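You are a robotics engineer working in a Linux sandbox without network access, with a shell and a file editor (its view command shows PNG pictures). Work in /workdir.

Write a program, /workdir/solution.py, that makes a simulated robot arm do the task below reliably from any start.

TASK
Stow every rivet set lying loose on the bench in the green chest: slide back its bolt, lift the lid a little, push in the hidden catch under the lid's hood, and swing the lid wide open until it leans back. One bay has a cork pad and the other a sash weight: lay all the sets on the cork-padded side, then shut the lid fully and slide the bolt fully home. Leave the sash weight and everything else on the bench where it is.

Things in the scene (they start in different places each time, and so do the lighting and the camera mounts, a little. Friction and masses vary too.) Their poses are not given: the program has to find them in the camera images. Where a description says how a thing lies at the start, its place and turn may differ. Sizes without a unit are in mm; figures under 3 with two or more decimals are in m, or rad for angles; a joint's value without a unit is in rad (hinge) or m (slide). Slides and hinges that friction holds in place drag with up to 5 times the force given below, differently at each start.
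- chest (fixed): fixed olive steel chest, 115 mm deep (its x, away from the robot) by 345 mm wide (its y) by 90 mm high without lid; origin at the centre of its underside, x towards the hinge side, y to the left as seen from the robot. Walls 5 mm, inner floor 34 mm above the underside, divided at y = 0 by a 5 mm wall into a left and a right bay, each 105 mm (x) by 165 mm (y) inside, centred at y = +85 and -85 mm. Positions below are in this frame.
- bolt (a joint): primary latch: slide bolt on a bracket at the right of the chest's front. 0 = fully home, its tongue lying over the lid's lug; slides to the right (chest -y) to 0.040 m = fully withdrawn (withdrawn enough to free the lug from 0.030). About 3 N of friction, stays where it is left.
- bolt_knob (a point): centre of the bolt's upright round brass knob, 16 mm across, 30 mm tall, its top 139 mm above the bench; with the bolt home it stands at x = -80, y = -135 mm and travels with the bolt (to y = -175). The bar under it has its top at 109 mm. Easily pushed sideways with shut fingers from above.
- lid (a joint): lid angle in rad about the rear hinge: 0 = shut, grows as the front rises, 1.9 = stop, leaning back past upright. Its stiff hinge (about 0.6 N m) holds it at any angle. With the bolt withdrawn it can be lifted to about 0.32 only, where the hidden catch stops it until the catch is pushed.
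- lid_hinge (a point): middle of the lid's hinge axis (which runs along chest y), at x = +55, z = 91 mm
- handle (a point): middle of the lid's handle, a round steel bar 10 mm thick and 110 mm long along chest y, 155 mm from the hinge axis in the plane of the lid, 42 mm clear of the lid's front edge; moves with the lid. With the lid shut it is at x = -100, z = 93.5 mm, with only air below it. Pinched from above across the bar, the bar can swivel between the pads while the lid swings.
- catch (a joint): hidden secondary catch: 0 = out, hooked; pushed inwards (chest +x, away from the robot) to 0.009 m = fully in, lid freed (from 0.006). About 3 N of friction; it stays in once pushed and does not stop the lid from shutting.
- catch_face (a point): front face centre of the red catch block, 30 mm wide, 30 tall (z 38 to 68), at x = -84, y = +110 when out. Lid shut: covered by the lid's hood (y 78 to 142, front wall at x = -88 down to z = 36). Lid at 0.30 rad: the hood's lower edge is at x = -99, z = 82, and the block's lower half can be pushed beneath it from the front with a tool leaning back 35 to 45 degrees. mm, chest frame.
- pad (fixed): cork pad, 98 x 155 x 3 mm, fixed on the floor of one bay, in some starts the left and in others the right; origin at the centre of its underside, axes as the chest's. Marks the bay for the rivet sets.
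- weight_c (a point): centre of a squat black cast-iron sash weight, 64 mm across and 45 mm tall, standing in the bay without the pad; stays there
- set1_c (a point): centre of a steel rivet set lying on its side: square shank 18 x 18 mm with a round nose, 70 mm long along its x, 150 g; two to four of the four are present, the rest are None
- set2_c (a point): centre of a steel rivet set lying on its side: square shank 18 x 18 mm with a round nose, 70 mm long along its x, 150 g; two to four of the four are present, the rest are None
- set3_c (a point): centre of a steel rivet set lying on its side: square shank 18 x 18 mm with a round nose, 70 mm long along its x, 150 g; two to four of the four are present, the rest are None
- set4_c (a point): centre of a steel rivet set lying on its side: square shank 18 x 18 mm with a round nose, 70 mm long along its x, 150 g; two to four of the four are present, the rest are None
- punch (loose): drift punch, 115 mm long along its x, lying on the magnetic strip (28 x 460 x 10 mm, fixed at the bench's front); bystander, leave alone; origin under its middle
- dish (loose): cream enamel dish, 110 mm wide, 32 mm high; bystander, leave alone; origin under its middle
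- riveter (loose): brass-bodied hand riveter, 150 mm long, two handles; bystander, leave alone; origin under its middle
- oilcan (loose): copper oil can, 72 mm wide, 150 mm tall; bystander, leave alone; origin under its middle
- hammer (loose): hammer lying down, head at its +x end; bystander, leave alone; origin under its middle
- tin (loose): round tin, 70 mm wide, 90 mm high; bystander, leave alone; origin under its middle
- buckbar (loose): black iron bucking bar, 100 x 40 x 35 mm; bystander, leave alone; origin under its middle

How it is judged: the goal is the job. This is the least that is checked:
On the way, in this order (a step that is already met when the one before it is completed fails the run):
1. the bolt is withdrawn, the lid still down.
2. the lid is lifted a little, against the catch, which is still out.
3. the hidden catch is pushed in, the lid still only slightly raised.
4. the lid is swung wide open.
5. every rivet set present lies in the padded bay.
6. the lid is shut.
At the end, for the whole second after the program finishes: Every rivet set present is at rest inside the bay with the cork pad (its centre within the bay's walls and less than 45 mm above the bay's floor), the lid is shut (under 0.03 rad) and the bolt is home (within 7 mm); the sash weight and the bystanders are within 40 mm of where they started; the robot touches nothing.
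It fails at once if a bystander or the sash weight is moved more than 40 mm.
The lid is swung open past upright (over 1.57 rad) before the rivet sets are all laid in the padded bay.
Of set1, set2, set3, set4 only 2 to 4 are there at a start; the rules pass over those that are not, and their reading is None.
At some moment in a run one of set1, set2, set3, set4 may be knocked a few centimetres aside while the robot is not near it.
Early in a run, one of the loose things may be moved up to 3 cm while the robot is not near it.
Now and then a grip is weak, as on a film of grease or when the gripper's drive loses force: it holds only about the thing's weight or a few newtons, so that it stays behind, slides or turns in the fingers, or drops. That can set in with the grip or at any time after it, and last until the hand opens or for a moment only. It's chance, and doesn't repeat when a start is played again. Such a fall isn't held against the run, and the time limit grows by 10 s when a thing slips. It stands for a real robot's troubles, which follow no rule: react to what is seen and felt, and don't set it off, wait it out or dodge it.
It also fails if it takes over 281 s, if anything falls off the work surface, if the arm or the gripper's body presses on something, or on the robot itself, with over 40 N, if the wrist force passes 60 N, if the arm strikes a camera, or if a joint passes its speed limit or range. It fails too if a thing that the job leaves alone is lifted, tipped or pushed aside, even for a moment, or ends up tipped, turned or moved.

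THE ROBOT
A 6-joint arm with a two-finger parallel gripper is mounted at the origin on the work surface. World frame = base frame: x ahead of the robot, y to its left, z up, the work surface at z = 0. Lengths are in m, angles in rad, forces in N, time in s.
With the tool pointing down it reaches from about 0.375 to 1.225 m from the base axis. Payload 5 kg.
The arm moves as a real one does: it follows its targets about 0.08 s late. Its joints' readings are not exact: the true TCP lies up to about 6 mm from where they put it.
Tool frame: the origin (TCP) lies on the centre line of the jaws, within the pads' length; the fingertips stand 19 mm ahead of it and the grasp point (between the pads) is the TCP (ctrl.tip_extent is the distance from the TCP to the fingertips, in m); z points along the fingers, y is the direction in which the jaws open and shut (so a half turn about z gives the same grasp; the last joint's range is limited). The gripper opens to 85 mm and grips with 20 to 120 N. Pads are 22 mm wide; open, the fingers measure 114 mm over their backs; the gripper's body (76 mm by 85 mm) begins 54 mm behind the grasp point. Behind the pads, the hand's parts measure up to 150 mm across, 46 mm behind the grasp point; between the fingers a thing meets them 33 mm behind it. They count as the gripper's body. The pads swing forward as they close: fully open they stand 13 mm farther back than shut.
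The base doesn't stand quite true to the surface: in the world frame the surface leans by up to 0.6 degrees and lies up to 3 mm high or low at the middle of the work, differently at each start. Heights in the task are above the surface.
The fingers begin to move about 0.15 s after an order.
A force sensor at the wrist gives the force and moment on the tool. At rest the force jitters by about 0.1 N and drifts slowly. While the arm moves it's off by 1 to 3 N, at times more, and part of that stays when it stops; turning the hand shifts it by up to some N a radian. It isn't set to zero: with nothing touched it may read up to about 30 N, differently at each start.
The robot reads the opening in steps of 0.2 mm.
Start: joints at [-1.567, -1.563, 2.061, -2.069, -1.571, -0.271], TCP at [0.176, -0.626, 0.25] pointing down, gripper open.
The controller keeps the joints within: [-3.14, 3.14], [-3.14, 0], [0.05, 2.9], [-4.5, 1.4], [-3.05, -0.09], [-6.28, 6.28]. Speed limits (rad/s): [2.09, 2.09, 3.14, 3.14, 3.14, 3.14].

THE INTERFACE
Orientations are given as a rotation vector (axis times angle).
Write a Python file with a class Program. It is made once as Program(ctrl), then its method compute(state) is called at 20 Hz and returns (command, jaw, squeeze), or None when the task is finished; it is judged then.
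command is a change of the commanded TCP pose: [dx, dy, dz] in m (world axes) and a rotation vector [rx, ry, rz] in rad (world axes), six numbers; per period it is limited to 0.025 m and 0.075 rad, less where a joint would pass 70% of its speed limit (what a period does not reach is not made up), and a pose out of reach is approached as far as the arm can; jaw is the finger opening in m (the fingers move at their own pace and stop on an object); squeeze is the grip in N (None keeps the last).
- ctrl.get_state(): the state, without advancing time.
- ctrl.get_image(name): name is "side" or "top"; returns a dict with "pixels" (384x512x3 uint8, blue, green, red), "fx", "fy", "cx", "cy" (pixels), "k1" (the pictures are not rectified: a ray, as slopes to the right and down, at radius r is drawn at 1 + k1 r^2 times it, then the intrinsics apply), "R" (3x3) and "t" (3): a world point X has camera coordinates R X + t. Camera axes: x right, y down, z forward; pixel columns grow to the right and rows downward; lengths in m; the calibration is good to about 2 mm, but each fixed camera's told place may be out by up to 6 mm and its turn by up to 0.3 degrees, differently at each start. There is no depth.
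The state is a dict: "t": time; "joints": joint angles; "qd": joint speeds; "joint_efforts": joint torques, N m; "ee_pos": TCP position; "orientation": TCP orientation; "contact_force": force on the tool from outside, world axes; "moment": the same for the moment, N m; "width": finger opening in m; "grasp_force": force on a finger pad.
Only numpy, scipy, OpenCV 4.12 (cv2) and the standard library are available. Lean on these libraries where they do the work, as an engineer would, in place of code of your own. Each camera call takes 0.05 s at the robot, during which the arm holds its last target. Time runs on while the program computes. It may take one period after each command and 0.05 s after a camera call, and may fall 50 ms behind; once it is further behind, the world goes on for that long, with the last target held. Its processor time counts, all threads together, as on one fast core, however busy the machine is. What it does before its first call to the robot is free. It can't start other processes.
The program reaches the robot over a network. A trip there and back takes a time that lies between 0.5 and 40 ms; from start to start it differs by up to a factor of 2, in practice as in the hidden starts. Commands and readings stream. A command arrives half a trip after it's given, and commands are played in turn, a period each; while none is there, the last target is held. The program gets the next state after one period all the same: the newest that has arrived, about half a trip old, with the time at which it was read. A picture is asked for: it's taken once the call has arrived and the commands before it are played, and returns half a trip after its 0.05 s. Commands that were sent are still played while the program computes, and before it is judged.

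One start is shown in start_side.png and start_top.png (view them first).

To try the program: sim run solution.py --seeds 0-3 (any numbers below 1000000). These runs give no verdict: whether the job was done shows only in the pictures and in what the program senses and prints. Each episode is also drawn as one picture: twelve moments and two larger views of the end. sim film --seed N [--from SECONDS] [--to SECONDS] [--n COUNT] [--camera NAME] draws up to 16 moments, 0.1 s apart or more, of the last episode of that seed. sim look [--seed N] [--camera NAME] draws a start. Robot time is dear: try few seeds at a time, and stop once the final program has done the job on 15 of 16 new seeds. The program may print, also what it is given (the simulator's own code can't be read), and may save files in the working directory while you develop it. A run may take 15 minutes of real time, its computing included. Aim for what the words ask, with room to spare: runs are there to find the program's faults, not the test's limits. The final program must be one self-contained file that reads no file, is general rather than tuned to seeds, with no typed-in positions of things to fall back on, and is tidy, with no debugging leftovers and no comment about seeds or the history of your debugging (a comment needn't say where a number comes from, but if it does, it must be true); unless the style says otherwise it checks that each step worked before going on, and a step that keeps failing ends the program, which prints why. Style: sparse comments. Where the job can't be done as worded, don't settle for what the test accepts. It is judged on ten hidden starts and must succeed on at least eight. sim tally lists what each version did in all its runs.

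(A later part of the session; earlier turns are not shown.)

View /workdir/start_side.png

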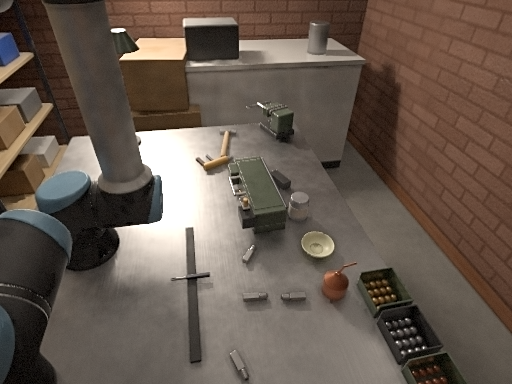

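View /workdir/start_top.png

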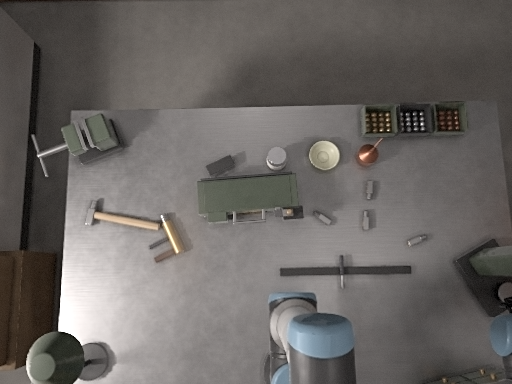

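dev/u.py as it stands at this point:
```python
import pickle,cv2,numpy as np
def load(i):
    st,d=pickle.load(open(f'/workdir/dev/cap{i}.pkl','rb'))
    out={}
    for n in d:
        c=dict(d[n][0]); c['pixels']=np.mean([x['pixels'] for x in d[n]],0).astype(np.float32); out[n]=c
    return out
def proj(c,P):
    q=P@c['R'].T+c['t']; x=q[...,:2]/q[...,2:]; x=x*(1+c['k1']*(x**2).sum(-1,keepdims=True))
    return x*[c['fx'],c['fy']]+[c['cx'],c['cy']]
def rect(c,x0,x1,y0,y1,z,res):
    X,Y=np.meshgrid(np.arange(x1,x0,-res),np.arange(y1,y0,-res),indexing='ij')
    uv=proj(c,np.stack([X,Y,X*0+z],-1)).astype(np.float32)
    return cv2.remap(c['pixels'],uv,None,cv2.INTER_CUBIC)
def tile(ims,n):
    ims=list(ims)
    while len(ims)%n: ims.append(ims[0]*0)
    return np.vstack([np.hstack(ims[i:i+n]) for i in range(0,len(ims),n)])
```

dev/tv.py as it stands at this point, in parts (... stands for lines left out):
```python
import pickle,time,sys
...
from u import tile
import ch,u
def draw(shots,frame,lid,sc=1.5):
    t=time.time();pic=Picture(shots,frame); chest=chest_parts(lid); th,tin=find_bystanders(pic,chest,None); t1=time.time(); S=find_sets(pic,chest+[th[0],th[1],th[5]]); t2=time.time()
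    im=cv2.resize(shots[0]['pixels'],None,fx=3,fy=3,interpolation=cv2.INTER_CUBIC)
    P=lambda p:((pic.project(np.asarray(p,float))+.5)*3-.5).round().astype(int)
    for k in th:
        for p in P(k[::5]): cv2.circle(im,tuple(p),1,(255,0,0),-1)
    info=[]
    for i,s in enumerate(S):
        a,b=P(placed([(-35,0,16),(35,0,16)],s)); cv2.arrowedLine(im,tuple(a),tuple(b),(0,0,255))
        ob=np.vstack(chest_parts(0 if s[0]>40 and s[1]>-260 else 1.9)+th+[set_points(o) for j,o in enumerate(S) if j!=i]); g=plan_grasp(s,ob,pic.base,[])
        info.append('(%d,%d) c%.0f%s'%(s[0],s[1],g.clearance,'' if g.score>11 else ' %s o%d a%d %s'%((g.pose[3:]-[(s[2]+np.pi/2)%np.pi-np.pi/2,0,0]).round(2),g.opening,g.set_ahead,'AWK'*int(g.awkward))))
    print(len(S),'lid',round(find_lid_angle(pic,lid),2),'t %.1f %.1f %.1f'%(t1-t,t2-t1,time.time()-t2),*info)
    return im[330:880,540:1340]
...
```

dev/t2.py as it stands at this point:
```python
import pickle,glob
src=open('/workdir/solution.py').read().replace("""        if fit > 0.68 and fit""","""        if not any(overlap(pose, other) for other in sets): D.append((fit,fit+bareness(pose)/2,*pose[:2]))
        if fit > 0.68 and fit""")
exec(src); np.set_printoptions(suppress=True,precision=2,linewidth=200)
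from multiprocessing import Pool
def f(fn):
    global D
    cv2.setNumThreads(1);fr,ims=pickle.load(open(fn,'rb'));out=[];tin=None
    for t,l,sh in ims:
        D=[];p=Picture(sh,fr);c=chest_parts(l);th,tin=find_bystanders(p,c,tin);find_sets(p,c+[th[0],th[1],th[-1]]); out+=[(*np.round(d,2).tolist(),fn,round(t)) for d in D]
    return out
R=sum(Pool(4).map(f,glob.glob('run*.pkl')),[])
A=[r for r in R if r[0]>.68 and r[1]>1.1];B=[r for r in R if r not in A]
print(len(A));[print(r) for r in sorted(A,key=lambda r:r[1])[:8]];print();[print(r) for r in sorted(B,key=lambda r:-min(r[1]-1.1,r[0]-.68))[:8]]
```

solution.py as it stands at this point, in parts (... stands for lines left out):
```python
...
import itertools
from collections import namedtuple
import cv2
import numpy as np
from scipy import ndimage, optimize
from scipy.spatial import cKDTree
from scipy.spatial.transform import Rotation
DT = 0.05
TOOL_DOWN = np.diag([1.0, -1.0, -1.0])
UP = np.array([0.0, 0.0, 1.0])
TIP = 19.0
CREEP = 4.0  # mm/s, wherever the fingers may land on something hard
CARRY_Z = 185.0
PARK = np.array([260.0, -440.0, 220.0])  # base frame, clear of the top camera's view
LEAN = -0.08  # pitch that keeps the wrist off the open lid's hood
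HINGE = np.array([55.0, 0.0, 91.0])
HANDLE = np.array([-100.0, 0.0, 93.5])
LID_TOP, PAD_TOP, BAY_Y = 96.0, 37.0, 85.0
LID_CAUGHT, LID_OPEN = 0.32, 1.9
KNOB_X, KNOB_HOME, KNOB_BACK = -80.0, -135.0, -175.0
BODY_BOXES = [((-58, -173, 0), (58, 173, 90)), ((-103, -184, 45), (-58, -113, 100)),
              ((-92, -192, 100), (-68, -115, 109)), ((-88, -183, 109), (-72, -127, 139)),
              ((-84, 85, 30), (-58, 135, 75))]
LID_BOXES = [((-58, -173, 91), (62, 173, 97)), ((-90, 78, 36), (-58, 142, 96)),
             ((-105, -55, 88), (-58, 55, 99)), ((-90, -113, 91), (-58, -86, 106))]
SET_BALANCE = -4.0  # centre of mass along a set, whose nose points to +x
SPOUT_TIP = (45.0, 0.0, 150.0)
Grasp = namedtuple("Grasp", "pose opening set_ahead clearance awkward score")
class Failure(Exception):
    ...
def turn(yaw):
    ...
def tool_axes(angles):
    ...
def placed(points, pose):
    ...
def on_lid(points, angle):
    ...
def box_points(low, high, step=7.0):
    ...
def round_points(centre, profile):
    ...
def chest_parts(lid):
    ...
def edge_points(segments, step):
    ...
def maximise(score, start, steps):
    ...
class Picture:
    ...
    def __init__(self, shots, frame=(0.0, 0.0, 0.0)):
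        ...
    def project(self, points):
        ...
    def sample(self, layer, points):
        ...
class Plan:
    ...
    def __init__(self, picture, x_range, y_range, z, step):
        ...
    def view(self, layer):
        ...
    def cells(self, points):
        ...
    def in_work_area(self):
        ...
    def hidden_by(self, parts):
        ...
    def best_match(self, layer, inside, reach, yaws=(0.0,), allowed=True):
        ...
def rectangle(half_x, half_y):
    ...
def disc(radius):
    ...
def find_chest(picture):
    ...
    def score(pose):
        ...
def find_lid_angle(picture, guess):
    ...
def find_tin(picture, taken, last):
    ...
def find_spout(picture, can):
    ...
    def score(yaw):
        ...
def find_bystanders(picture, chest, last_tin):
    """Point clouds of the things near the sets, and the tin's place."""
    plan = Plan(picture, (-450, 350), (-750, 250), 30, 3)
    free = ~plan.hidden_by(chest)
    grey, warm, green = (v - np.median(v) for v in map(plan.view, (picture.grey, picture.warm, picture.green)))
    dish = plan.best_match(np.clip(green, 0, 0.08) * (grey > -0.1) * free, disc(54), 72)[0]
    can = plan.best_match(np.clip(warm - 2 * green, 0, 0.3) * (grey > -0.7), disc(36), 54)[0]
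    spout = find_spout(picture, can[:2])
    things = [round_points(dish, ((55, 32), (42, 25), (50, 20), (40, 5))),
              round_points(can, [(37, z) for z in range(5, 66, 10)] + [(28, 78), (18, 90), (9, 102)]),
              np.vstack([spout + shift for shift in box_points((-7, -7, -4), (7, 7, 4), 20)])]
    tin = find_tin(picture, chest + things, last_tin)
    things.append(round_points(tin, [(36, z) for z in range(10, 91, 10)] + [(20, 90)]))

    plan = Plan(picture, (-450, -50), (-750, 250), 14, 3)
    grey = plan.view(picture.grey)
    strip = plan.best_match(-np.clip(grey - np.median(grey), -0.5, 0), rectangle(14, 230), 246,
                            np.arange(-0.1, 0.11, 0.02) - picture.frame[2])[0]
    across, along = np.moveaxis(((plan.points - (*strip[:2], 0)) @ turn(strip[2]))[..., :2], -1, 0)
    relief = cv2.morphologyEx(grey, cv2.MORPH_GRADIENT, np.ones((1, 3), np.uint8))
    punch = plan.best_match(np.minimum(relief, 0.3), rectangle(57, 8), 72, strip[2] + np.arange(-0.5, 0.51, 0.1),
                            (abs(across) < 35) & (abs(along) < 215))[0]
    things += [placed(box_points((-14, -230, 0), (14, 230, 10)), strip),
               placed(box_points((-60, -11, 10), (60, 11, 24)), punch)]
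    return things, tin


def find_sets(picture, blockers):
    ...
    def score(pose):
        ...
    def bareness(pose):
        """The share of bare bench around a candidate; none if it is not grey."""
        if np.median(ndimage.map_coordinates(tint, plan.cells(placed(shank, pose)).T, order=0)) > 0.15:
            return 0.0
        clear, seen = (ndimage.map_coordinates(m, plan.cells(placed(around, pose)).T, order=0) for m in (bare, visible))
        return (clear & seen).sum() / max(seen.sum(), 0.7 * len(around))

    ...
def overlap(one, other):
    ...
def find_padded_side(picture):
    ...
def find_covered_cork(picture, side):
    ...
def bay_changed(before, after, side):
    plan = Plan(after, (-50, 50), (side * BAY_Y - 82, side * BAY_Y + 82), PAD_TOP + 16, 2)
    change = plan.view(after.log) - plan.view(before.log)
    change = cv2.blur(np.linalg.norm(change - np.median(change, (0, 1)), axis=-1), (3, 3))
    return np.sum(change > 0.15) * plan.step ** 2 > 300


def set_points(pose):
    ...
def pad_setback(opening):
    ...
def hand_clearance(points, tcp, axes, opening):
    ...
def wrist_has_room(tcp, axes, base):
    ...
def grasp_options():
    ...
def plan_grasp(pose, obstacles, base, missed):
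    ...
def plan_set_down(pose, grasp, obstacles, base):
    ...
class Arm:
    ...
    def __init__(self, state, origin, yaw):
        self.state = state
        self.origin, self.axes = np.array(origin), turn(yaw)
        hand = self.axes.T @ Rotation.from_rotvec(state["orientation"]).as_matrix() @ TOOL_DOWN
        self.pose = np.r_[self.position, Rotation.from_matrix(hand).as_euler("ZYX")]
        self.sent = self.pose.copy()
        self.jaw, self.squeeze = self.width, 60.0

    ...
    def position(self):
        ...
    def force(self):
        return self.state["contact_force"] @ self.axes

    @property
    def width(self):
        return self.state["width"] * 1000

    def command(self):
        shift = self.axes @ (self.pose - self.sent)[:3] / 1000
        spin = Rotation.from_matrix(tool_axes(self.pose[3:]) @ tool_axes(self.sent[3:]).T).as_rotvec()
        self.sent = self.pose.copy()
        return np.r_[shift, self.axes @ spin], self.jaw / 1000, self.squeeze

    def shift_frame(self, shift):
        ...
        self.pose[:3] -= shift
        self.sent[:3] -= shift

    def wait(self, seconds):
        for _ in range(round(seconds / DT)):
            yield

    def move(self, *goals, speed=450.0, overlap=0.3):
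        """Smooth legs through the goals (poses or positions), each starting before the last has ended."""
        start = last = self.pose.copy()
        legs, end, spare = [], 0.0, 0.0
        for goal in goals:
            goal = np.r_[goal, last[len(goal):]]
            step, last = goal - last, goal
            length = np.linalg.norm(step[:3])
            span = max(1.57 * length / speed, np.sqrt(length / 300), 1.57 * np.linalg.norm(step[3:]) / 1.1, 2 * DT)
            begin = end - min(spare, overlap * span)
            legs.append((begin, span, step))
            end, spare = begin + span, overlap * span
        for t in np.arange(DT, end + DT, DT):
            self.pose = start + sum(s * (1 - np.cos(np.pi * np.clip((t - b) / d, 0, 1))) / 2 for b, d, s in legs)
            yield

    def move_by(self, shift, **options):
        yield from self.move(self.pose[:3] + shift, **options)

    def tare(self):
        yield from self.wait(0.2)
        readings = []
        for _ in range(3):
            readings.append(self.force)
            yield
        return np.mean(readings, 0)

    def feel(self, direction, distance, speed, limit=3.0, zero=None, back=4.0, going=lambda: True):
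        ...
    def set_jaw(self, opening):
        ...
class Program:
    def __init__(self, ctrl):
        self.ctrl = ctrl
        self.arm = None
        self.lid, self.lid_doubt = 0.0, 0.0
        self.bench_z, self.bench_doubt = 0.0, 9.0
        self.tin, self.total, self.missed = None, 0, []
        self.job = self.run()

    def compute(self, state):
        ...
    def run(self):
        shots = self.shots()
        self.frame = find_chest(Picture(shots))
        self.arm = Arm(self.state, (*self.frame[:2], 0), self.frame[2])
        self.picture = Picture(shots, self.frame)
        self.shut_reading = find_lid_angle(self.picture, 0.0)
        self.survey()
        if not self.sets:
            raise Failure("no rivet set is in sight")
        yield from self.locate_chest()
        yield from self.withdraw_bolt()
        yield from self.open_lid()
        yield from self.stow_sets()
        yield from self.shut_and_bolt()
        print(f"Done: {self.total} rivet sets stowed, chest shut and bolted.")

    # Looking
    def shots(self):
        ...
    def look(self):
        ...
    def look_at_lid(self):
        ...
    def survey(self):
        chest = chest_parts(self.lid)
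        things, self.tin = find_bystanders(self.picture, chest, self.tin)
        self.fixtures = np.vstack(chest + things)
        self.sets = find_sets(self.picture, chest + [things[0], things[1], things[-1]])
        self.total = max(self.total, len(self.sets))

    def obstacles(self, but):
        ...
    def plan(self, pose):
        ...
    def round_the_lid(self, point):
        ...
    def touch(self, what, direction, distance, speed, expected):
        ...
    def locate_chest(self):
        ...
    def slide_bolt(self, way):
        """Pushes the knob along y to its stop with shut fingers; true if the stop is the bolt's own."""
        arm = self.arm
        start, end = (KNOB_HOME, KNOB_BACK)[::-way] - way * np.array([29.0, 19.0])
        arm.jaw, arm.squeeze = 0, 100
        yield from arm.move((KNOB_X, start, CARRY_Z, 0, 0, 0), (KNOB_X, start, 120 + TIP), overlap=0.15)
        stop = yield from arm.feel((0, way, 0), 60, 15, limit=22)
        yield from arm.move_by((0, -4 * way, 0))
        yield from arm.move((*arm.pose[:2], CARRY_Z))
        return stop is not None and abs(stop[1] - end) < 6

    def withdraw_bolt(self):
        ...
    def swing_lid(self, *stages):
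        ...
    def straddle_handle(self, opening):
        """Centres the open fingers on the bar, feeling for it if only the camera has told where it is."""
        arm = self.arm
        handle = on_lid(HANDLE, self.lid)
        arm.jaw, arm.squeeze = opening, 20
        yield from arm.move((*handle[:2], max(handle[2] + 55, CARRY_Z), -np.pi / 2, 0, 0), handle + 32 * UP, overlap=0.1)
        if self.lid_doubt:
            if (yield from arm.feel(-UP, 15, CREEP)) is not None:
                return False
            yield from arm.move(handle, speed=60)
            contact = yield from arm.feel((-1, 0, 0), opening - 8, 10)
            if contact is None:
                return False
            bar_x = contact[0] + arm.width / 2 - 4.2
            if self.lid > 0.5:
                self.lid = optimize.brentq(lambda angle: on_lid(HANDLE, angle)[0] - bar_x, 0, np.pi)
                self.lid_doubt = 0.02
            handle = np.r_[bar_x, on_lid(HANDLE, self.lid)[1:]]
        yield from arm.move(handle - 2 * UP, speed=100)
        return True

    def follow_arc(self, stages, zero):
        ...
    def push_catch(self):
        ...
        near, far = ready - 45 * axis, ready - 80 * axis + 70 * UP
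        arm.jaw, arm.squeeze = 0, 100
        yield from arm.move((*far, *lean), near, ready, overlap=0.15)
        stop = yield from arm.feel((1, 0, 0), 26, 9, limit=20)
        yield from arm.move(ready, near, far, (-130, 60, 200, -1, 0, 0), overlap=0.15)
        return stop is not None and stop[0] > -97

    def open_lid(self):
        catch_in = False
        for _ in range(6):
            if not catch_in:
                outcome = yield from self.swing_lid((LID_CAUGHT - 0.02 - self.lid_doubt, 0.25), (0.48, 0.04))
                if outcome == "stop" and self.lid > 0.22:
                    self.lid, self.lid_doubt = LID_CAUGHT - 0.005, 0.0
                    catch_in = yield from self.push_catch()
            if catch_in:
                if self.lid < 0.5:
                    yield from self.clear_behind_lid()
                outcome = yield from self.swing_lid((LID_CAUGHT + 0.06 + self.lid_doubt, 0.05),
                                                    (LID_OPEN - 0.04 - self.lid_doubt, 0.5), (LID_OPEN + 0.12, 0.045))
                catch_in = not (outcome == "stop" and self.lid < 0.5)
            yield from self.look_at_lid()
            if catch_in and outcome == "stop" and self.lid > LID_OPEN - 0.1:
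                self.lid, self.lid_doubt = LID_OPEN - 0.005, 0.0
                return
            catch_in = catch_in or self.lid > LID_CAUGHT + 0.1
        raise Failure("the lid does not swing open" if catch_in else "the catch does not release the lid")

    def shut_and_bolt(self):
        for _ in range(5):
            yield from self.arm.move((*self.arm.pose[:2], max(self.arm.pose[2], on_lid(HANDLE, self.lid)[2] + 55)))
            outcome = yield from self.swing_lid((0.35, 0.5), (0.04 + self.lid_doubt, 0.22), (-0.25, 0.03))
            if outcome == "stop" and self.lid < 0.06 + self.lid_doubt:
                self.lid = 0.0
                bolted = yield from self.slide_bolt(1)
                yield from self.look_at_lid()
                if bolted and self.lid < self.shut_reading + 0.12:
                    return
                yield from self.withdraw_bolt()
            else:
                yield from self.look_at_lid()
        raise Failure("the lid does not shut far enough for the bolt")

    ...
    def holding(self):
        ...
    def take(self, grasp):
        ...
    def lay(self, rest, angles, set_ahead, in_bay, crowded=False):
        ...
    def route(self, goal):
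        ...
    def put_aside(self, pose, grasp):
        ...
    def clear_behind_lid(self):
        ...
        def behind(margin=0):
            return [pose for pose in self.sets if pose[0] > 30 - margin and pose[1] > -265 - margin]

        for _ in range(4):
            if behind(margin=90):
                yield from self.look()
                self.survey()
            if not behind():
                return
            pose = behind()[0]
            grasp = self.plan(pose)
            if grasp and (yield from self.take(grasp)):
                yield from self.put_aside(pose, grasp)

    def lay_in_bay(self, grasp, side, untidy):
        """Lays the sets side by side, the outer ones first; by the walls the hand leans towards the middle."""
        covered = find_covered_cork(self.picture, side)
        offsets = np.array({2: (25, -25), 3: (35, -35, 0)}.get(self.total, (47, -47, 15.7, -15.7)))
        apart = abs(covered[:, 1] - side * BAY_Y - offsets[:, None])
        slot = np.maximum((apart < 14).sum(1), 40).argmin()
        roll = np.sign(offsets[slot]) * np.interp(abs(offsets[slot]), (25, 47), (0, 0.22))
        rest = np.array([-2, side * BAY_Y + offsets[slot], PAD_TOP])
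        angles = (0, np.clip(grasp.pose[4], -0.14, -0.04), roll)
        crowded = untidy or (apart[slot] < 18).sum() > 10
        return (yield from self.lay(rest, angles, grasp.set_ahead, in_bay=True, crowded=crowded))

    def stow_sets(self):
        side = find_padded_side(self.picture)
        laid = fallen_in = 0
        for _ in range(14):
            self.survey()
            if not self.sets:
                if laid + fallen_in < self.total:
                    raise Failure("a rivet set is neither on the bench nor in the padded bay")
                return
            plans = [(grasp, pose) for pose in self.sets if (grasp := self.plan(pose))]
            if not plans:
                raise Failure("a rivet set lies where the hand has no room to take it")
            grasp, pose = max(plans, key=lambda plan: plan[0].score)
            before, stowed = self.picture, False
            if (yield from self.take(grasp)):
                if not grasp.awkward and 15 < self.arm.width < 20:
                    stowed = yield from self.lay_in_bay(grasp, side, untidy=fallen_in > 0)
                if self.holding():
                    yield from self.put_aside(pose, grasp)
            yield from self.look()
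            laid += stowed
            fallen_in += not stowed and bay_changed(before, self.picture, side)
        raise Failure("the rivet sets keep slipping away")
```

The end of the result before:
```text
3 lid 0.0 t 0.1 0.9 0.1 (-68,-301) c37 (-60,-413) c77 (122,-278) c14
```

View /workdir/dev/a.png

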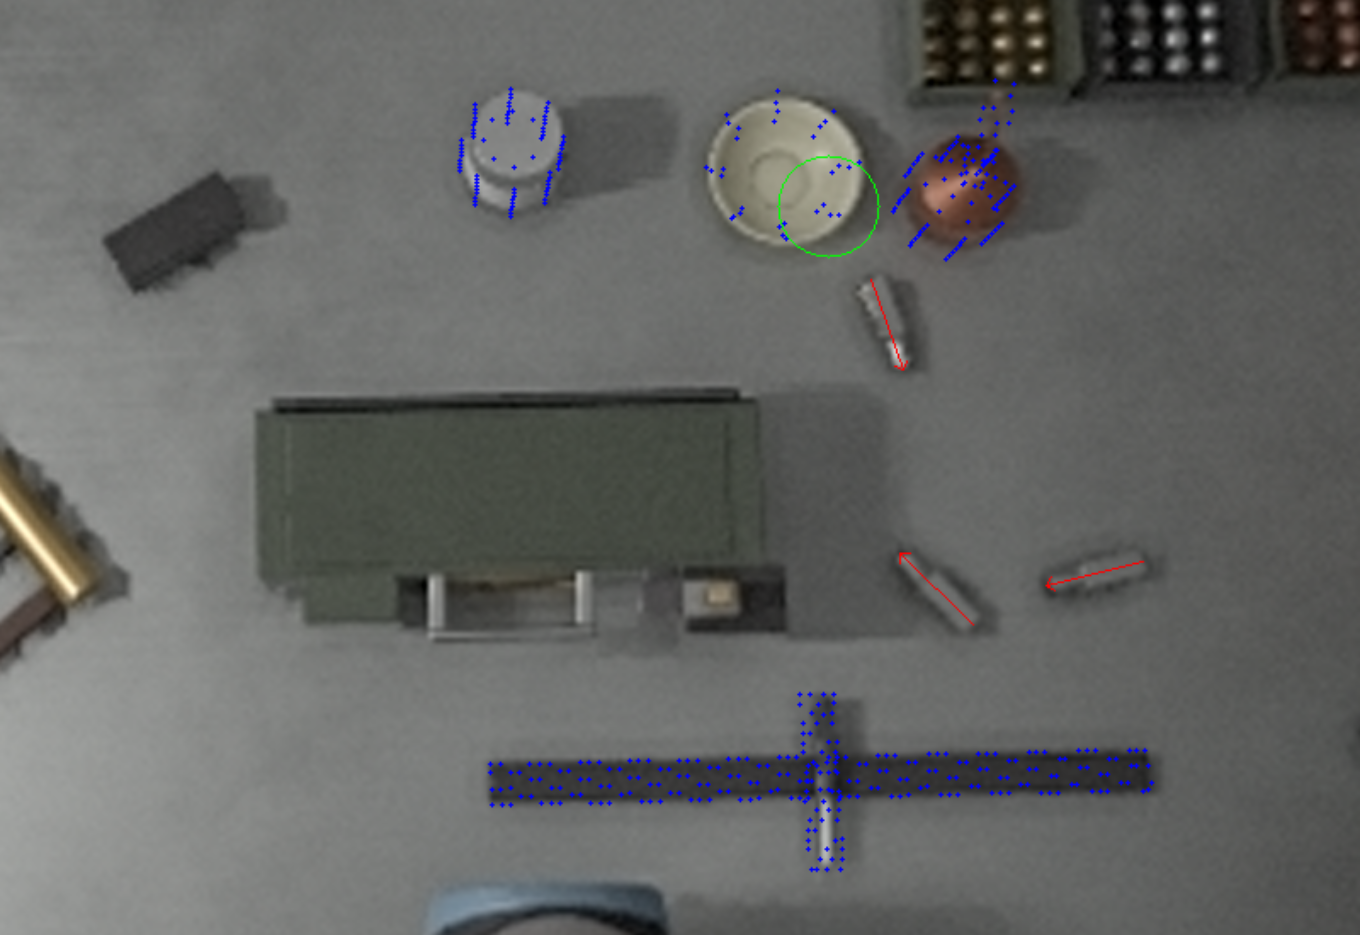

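```bash
cd /workdir; python3 - <<'E'
exec(open('/workdir/dev/ed.py').read())
rep("** 2 > 300","** 2 > 800")
rep("speed=450.0","speed=380.0")
rep("""    can = plan.best_match(np.clip(warm""","""    inside, outside = (round_points((0, 0), ((radius, 32),)) for radius in (51, 59))
    cream = picture.grey + 3 * picture.green
    dish = maximise(lambda c: np.mean(picture.sample(cream, inside + (*c, 0)) - picture.sample(cream, outside + (*c, 0))),
                    dish[:2], (3, 3))[0]
    can = plan.best_match(np.clip(warm""")
rep("""        \"\"\"The share of bare bench around a candidate; none if it is not grey.\"\"\"
        if np.median(ndimage.map_coordinates(tint, plan.cells(placed(shank, pose)).T, order=0)) > 0.15:
            return 0.0
""","""        \"\"\"The share of bare bench around a candidate; none unless its shank is mostly in sight and grey.\"\"\"
        if ndimage.map_coordinates(visible & (tint < 0.15), plan.cells(placed(shank, pose)).T, order=0).mean() < 0.5:
            return 0.0
""")
rep("""    things = [round_points(dish, ((55, 32), (42, 25), (50, 20), (40, 5))),
              round_points(can, [(37, z) for z in range(5, 66, 10)] + [(28, 78), (18, 90), (9, 102)]),
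              np.vstack([spout + shift for shift in box_points((-7, -7, -4), (7, 7, 4), 20)])]
    tin = find_tin(picture, chest + things, last_tin)
    things.append(round_points(tin, [(36, z) for z in range(10, 91, 10)] + [(20, 90)]))
""","""    things = dict(dish=round_points(dish, ((56, 32), (42, 25), (50, 20), (40, 5))),
                  can=round_points(can, [(37, z) for z in range(5, 66, 10)] + [(28, 78), (18, 90), (9, 102)]),
                  spout=np.vstack([spout + shift for shift in box_points((-7, -7, -4), (7, 7, 4), 20)]))
    tin = find_tin(picture, chest + list(things.values()), last_tin)
    things["tin"] = round_points(tin, [(36, z) for z in range(10, 91, 10)] + [(20, 90)])
""")
rep("""    things += [placed(box_points((-14, -230, 0), (14, 230, 10)), strip),
               placed(box_points((-60, -11, 10), (60, 11, 24)), punch)]
""","""    things["strip"] = placed(box_points((-14, -230, 0), (14, 230, 10)), strip)
    things["punch"] = placed(box_points((-60, -11, 10), (60, 11, 24)), punch)
""")
rep("np.vstack(chest + things)","np.vstack(chest + list(things.values()))")
rep("chest + [things[0], things[1], things[-1]]","chest + [things[name] for name in (\"dish\", \"can\", \"tin\", \"punch\")]")
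rep("""        hand = self.axes.T @ Rotation.from_rotvec(state["orientation"]).as_matrix() @ TOOL_DOWN
        self.pose = np.r_[self.position, Rotation.from_matrix(hand).as_euler("ZYX")]
        self.sent = self.pose.copy()
""","""        self.pose, self.sent = self.measured_pose(), self.measured_pose()
""")
rep("    def command(self):",'''    def measured_pose(self):
        hand = self.axes.T @ Rotation.from_rotvec(self.state["orientation"]).as_matrix() @ TOOL_DOWN
        return np.r_[self.position, Rotation.from_matrix(hand).as_euler("ZYX")]

    def command(self):''')
rep("""            yield
        return np.mean(readings, 0)""","""            yield
        if np.linalg.norm(self.position - self.pose[:3]) > 1.5:  # the controller cut a move short
            self.sent = self.measured_pose()
            yield from self.wait(0.4)
        return np.mean(readings, 0)""")
rep("""    def move_by(self, shift, **options):
        yield from self.move(self.pose[:3] + shift, **options)

""","")
rep("yield from arm.move_by((0, -4 * way, 0))","yield from arm.move(arm.pose[:3] - (0, 4 * way, 0))")
rep("""    def open_lid(self):
        catch_in = False
""","""    def open_lid(self, catch_in=False):
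""")
rep("""            self.survey()
            if not self.sets:
                if laid + fallen_in < self.total:
                    raise Failure("a rivet set is neither on the bench nor in the padded bay")
                return
            plans = [(grasp, pose) for pose in self.sets if (grasp := self.plan(pose))]
            if not plans:
                raise Failure("a rivet set lies where the hand has no room to take it")
""","""            self.survey()
            if not self.sets and laid + fallen_in >= self.total:
                return
            plans = [(grasp, pose) for pose in self.sets if (grasp := self.plan(pose))]
            if not plans and searched:
                raise Failure("a rivet set is out of the hand's reach" if self.sets else "a rivet set is lost from sight")
            if not plans:
                yield from self.search_behind_lid()
                searched = True
                continue
""")
rep("        laid = fallen_in = 0\n","        laid, fallen_in, searched = 0, 0, False\n")
rep("    def lay_in_bay",'''    def search_behind_lid(self):
        yield from self.swing_lid((0.4, 0.5))
        yield from self.look_at_lid()
        self.survey()
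        yield from self.open_lid(catch_in=True)

    def lay_in_bay''')
rep("""            yield from self.arm.move((*self.arm.pose[:2], max(self.arm.pose[2], on_lid(HANDLE, self.lid)[2] + 55)))
            outcome""","            outcome")
rep("""        yield from arm.move((*handle[:2], max(handle[2] + 55, CARRY_Z), -np.pi / 2, 0, 0), handle + 32 * UP, overlap=0.1)
""","""        height = max(handle[2] + 55, CARRY_Z)
        rise = [(*arm.pose[:2], height)] if arm.pose[2] < height - 10 else []
        yield from arm.move(*rise, (*handle[:2], height, -np.pi / 2, 0, 0), handle + 32 * UP, overlap=0.1)
""")
rep("""        self.ctrl = ctrl
        self.arm = None
""","""        self.ctrl = ctrl
        self.state = self.arm = self.frame = self.picture = None
        self.fixtures = self.sets = self.shut_reading = None
""")
save()
E
cd dev; sed -i 's/th,tin=find_bystanders(pic,chest,None);/th,tin=find_bystanders(pic,chest,None); th=list(th.values());/; s/th\[1\],th\[5\]/th[1],th[3],th[5]/' tv.py; sed -i 's/find_sets(p,c+\[th\[0\],th\[1\],th\[-1\]\])/find_sets(p,c+[th[k] for k in ("dish","can","tin","punch")])/' t2.py; OMP_NUM_THREADS=1 python3 t2.py;  OMP_NUM_THREADS=1 python3 tv.py | head -24 | cut -d' ' -f2 | xargs
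cd ..; cat dev/wrap.py > dev/hide.py; cat >> dev/hide.py <<'E'
W=Program
class Program(W):
    n=0
    def clear_behind_lid(s):
        s.n+=1
        if s.n>1: yield from Base.clear_behind_lid(s)
    def survey(s):
        W.survey(s)
        if s.lid>1.5: s.sets=[p for p in s.sets if p[0]<100]
E
sim run dev/hide.py --seeds 8 | grep -v feel
```

```text
186
(0.83, 1.17, -96.68, -187.83, 'run62_6.pkl', 41)
(0.83, 1.17, -96.71, -187.84, 'run62_6.pkl', 57)
(0.83, 1.17, -96.68, -187.85, 'run62_6.pkl', 83)
(0.83, 1.17, -96.68, -187.84, 'run62_6.pkl', 109)
(0.89, 1.24, -191.96, 71.57, 'run64_15.pkl', 81)
(0.77, 1.24, -96.5, -200.14, 'run66_0.pkl', 136)
(0.88, 1.25, -192.05, 71.61, 'run64_15.pkl', 101)
(0.78, 1.25, -96.49, -200.33, 'run66_0.pkl', 0)

(0.74, 1.01, 92.34, -29.0, 'run61_23.pkl', 0)
(0.61, 1.01, 39.88, -279.29, 'run66_0.pkl', 81)
(0.62, 1.0, 229.65, -439.62, 'run51_18.pkl', 84)
(0.61, 1.0, 39.88, -278.72, 'run66_0.pkl', 108)
(0.59, 0.99, 229.66, -438.82, 'run51_18.pkl', 128)
(0.64, 0.99, 229.51, -440.62, 'run51_18.pkl', 198)
(0.59, 0.99, 51.96, -277.81, 'run66_0.pkl', 52)
(0.57, 0.99, 51.76, -278.5, 'run66_0.pkl', 81)
3 2 3 3 4 2 3 4 2 3 4 2 3 4 4 4 4 4 4 2 3 4 2 4
seed 8: ran (208.77 s, 10.28 s of it while the program computed)
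  peaks (forces smoothed over 0.04 s; joint_speed as a share of its limit): {'wrist_N': 29.54, 'joint_speed': 0.54}
  printed:
       sets [[141.6, -222.9, 4.5], [-70.1, -349.7, -0.0]]
    name 52_4
      22.4 slide_bolt True lid 0.00 w0.0 
      30.8 swing_lid stop lid 0.35 w38.1 
      40.3 push_catch True lid 0.32 w0.0 
      50.7 swing_lid stop lid 1.92 w38.1 
      53.4 look_at_lid None lid 1.90 w38.1 
       sets [[-70.1, -349.8, -0.0], [150.6, -152.2, 4.6]]
    The set stayed behind or fell.
      65.9 take False lid 1.90 w5.0 [ -74.75 -349.64   17.48   -0.02   -0.08    0.  ] o44 c68 awk0
       sets [[-75.0, -344.4, 0.0], [150.6, -152.2, 4.6]]
      78.5 take True lid 1.90 w17.4 [ -79.65 -344.39   17.48    0.01   -0.08    0.  ] o44 c62 awk0
      89.1 lay True lid 1.90 w22.4 
       sets [[150.5, -152.2, 4.6]]
     103.6 swing_lid end lid 0.40 w38.1 
     105.9 look_at_lid None lid 0.39 w38.1 
       sets [[151.8, -152.8, 4.6]]
       sets [[151.9, -152.8, 4.6]]
     120.9 take True lid 0.39 w17.4 [ 152.25 -149.48   17.48    1.45   -0.08    0.  ] o44 c21 awk0
     129.6 lay True lid 0.39 w22.4 
       sets [[19.5, -301.4, 4.6]]
     152.6 swing_lid stop lid 1.90 w38.1 
     155.3 look_at_lid None lid 1.90 w38.1 
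       sets [[19.6, -303.7, 4.6]]
     168.6 take True lid 1.90 w17.4 [  20.   -300.38   17.48    1.46   -0.08    0.  ] o44 c73 awk0
     180.4 lay True lid 1.90 w22.4 
       sets []
     198.6 swing_lid stop lid -0.03 w38.1 
     205.5 slide_bolt True lid 0.00 w0.0 
     207.2 look_at_lid None lid 0.00 w0.0 
    Done: 2 rivet sets stowed, chest shut and bolted.
seed 8 drawn, picture: /workdir/pics/film_48_8.png
1 run
```

```bash
cd /workdir; python3 -m pyflakes solution.py 2>/dev/null; awk 'length>122' solution.py; wc -l solution.py; sim run solution.py --seeds 2000-2007 | tee dev/f1.txt; sim tally | tail -2
```

```text
898 solution.py
seed 2000: ran (136.8 s, 5.6 s of it while the program computed)
  peaks (forces smoothed over 0.04 s; joint_speed as a share of its limit): {'wrist_N': 30.88, 'joint_speed': 0.53}
  printed:
    Done: 2 rivet sets stowed, chest shut and bolted.
seed 2001: ran (170.27 s, 8.69 s of it while the program computed)
  peaks (forces smoothed over 0.04 s; joint_speed as a share of its limit): {'wrist_N': 33.51, 'joint_speed': 0.55}
  printed:
    The set stayed behind or fell.
    Done: 2 rivet sets stowed, chest shut and bolted.
seed 2002: ran (175.52 s, 6.92 s of it while the program computed)
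  peaks (forces smoothed over 0.04 s; joint_speed as a share of its limit): {'wrist_N': 29.51, 'joint_speed': 0.54}
  printed:
    Done: 3 rivet sets stowed, chest shut and bolted.
seed 2003: ran (137.32 s, 4.18 s of it while the program computed)
  peaks (forces smoothed over 0.04 s; joint_speed as a share of its limit): {'wrist_N': 30.58, 'joint_speed': 0.48}
  printed:
    Done: 2 rivet sets stowed, chest shut and bolted.
seed 2004: ran (214.12 s, 9.6 s of it while the program computed)
  peaks (forces smoothed over 0.04 s; joint_speed as a share of its limit): {'wrist_N': 30.25, 'joint_speed': 0.54}
  printed:
    Done: 4 rivet sets stowed, chest shut and bolted.
seed 2005: ran (142.72 s, 4.38 s of it while the program computed)
  peaks (forces smoothed over 0.04 s; joint_speed as a share of its limit): {'wrist_N': 30.24, 'joint_speed': 0.57}
  printed:
    Done: 2 rivet sets stowed, chest shut and bolted.
seed 2006: ran (183.01 s, 8.91 s of it while the program computed)
  peaks (forces smoothed over 0.04 s; joint_speed as a share of its limit): {'wrist_N': 29.79, 'joint_speed': 0.53}
  printed:
    Done: 3 rivet sets stowed, chest shut and bolted.
seed 2007: ran (164.22 s, 5.62 s of it while the program computed)
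  peaks (forces smoothed over 0.04 s; joint_speed as a share of its limit): {'wrist_N': 31.04, 'joint_speed': 0.51}
  printed:
    Done: 3 rivet sets stowed, chest shut and bolted.
seed 2000 drawn, picture: /workdir/pics/film_56_2000.png
seed 2001 drawn, picture: /workdir/pics/film_56_2001.png
seed 2002 drawn, picture: /workdir/pics/film_56_2002.png
seed 2003 drawn, picture: /workdir/pics/film_56_2003.png
seed 2004 drawn, picture: /workdir/pics/film_56_2004.png
seed 2005 drawn, picture: /workdir/pics/film_56_2005.png
seed 2006 drawn, picture: /workdir/pics/film_56_2006.png
seed 2007 drawn, picture: /workdir/pics/film_56_2007.png
8 run
version 10, dev/hide.py: 1 runs, on seeds 8; peak wrist force 30 N, highest fall 2 mm, largest shift of a thing to be left alone 0 mm
version 11, solution.py as it stands: 8 runs, on seeds 2000-2007; peak wrist force 34 N, highest fall 4 mm, largest shift of a thing to be left alone 0 mm
```

```bash
cd /workdir; sim run solution.py --seeds 2008-2015 | tee dev/f2.txt | grep -v drawn; sim tally | tail -1
cat dev/f1.txt dev/f2.txt | grep -oP "seed \d+: ran \([\d.]+" | sed 's/seed //; s/: ran (/ /' | while read s t; do a=$(python3 -c "print(round($t-30.5,1))"); p=$(sim film --seed $s --from $a --to $t --n 2 --camera top | grep -oP "/workdir\S+"); cp $p dev/end$s.png; done; python3 -c "
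import cv2; print(cv2.imread('dev/end2000.png').shape)"
```

View /workdir/dev/end2000.png

```text
seed 2008: ran (176.54 s, 9.83 s of it while the program computed)
  peaks (forces smoothed over 0.04 s; joint_speed as a share of its limit): {'wrist_N': 28.65, 'joint_speed': 0.52}
  printed:
    Giving up: a rivet set is lost from sight.
seed 2009: ran (134.72 s, 6.14 s of it while the program computed)
  peaks (forces smoothed over 0.04 s; joint_speed as a share of its limit): {'wrist_N': 30.17, 'joint_speed': 0.54}
  printed:
    Done: 2 rivet sets stowed, chest shut and bolted.
seed 2010: ran (192.06 s, 6.62 s of it while the program computed)
  peaks (forces smoothed over 0.04 s; joint_speed as a share of its limit): {'wrist_N': 31.45, 'joint_speed': 0.56}
  printed:
    Done: 4 rivet sets stowed, chest shut and bolted.
seed 2011: ran (165.0 s, 5.67 s of it while the program computed)
  peaks (forces smoothed over 0.04 s; joint_speed as a share of its limit): {'wrist_N': 30.27, 'joint_speed': 0.59}
  printed:
    Done: 3 rivet sets stowed, chest shut and bolted.
seed 2012: ran (228.04 s, 10.51 s of it while the program computed)
  peaks (forces smoothed over 0.04 s; joint_speed as a share of its limit): {'wrist_N': 29.9, 'joint_speed': 0.6}
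  printed:
    Done: 4 rivet sets stowed, chest shut and bolted.
seed 2013: ran (158.03 s, 5.52 s of it while the program computed)
  peaks (forces smoothed over 0.04 s; joint_speed as a share of its limit): {'wrist_N': 33.01, 'joint_speed': 0.48}
  printed:
    Done: 3 rivet sets stowed, chest shut and bolted.
seed 2014: ran (191.74 s, 8.22 s of it while the program computed)
  peaks (forces smoothed over 0.04 s; joint_speed as a share of its limit): {'wrist_N': 29.54, 'joint_speed': 0.53}
  printed:
    Done: 3 rivet sets stowed, chest shut and bolted.
seed 2015: ran (192.67 s, 7.67 s of it while the program computed)
  peaks (forces smoothed over 0.04 s; joint_speed as a share of its limit): {'wrist_N': 30.6, 'joint_speed': 0.5}
  printed:
    Done: 4 rivet sets stowed, chest shut and bolted.
8 run
version 11, solution.py as it stands: 16 runs, on seeds 2000-2015; peak wrist force 34 N, highest fall 4 mm, largest shift of a thing to be left alone 0 mm
(450, 1200, 3)
```

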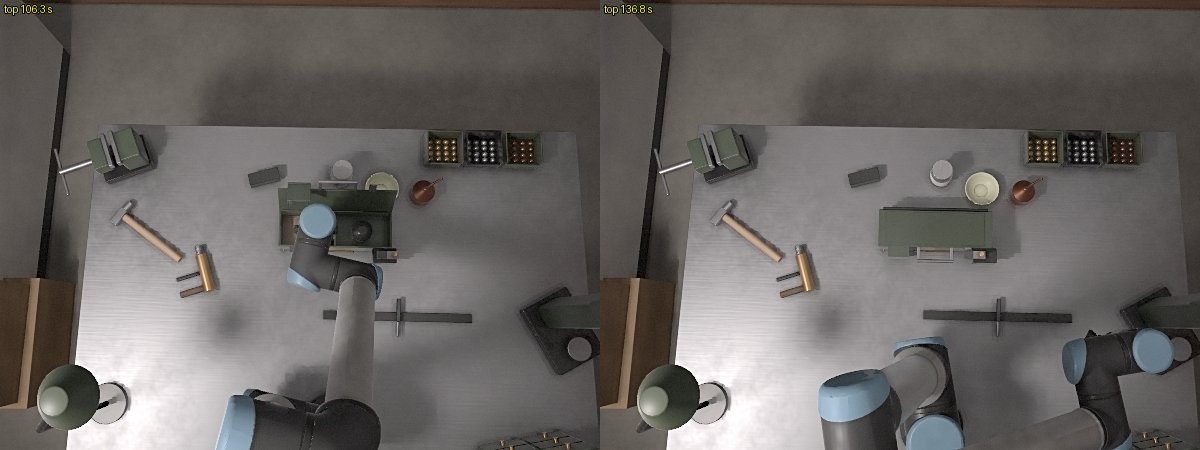

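```bash
cd /workdir; cat > dev/ends.sh <<'E'
cat "$@" | grep -oP "seed \d+: ran \([\d.]+" | sed 's/seed //; s/: ran (/ /' | while read s t; do a=$(python3 -c "print(round($t-26.3,1))"); p=$(sim film --seed $s --from $a --to $t --n 2 --camera top | grep -oP "/workdir\S+"); cp $p dev/end$s.png; echo $s; done > dev/seeds.txt
python3 -c "
import cv2,sys; sys.path.insert(0,'dev'); from u import tile
o=[]
for s in open('dev/seeds.txt').read().split():
    im=cv2.imread(f'dev/end{s}.png')
    for x in (0,600):
        c=cv2.resize(im[160:340,x+200:x+530],None,fx=1.5,fy=1.5,interpolation=cv2.INTER_CUBIC); cv2.putText(c,s,(2,14),0,.5,(0,255,255)); o.append(c)
cv2.imwrite('dev/a.png',tile(o,4))"
E
bash dev/ends.sh dev/f1.txt dev/f2.txt; sim film --seed 2008 --from 0 --to 176 --n 12 --camera top
```

View /workdir/dev/a.png

```bash
cd /workdir; cp $(ls -t pics/part*2008.png | head -1) dev/b.png
```

View /workdir/dev/b.png

```text
picture: /workdir/pics/part_33_2008.png
```

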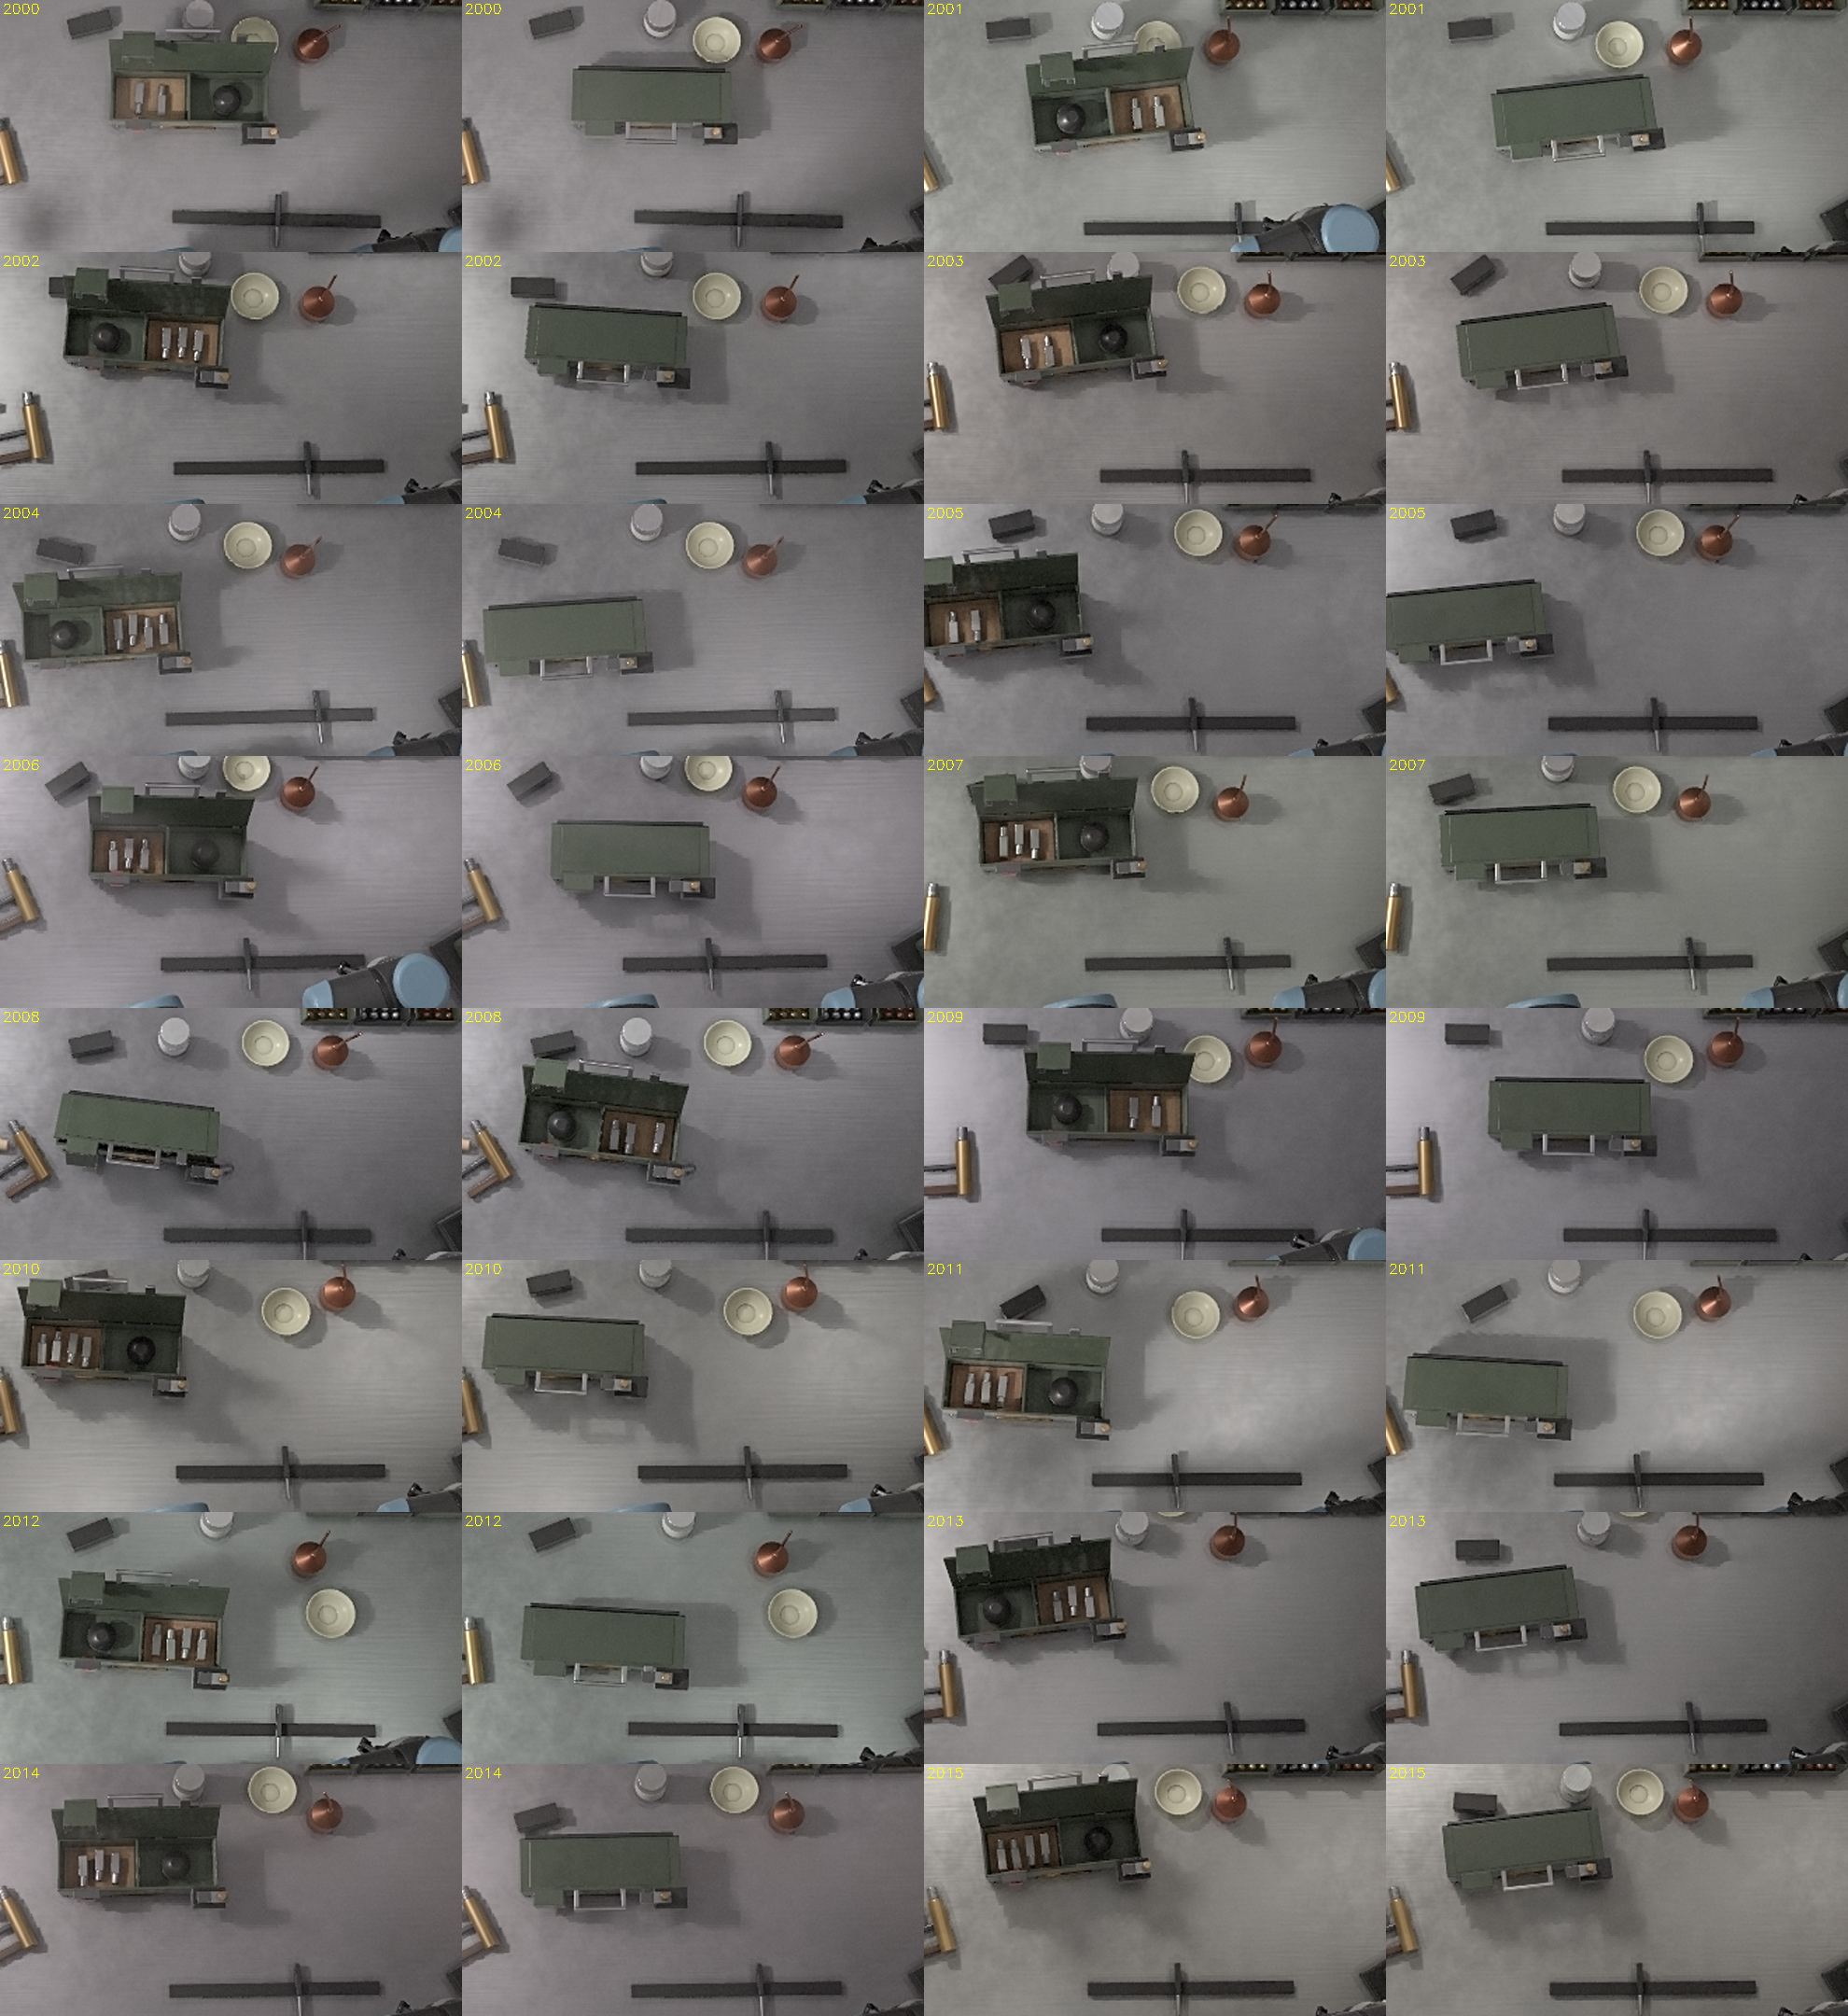

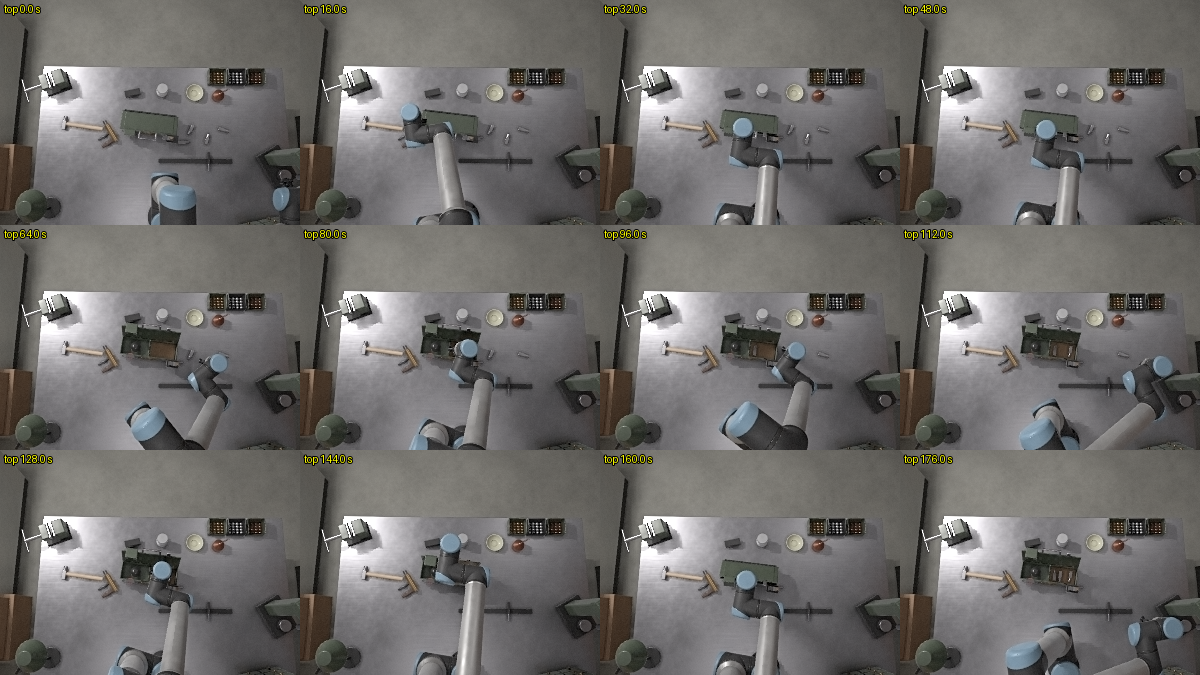

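```bash
cd /workdir; grep -nE "DBG|open\(|pickle|seed|print\(|#" solution.py; python3 - <<'E'
import ast,re
s=open('solution.py').read();t=ast.parse(s)
names=[n.name for n in ast.walk(t) if isinstance(n,(ast.FunctionDef,ast.ClassDef))]+re.findall(r'\b[A-Z_]{3,}\b',s)
print('unused:',{n for n in names if len(re.findall(r'\b'+n+r'\b',s))<2})
E
rm -rf cap.py __pycache__; sim tally | tail -1
```

```text
19:CREEP = 4.0  # mm/s, wherever the fingers may land on something hard
21:PARK = np.array([260.0, -440.0, 220.0])  # base frame, clear of the top camera's view
22:LEAN = -0.08  # pitch that keeps the wrist off the open lid's hood
34:SET_BALANCE = -4.0  # centre of mass along a set, whose nose points to +x
403:    # Skewed jaws turn the set as they close, which must not sweep it into a neighbour.
502:        if np.linalg.norm(self.position - self.pose[:3]) > 1.5:  # the controller cut a move short
550:            print(f"Giving up: {reason}.")
568:        print(f"Done: {self.total} rivet sets stowed, chest shut and bolted.")
570:    # Looking
607:    # The chest
662:            print("Lost the lid's handle.")
761:    # The rivet sets
781:            print("The fingers did not get down to the bench.")
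792:            print("The set stayed behind or fell.")
816:            print("Something is in the set's way." if self.holding() else "The set fell.")
unused: {'BORDER_REPLICATE', 'MORPH_GRADIENT', 'Program', 'compute'}
version 11, solution.py as it stands: 16 runs, on seeds 2000-2015; peak wrist force 34 N, highest fall 4 mm, largest shift of a thing to be left alone 0 mm
```

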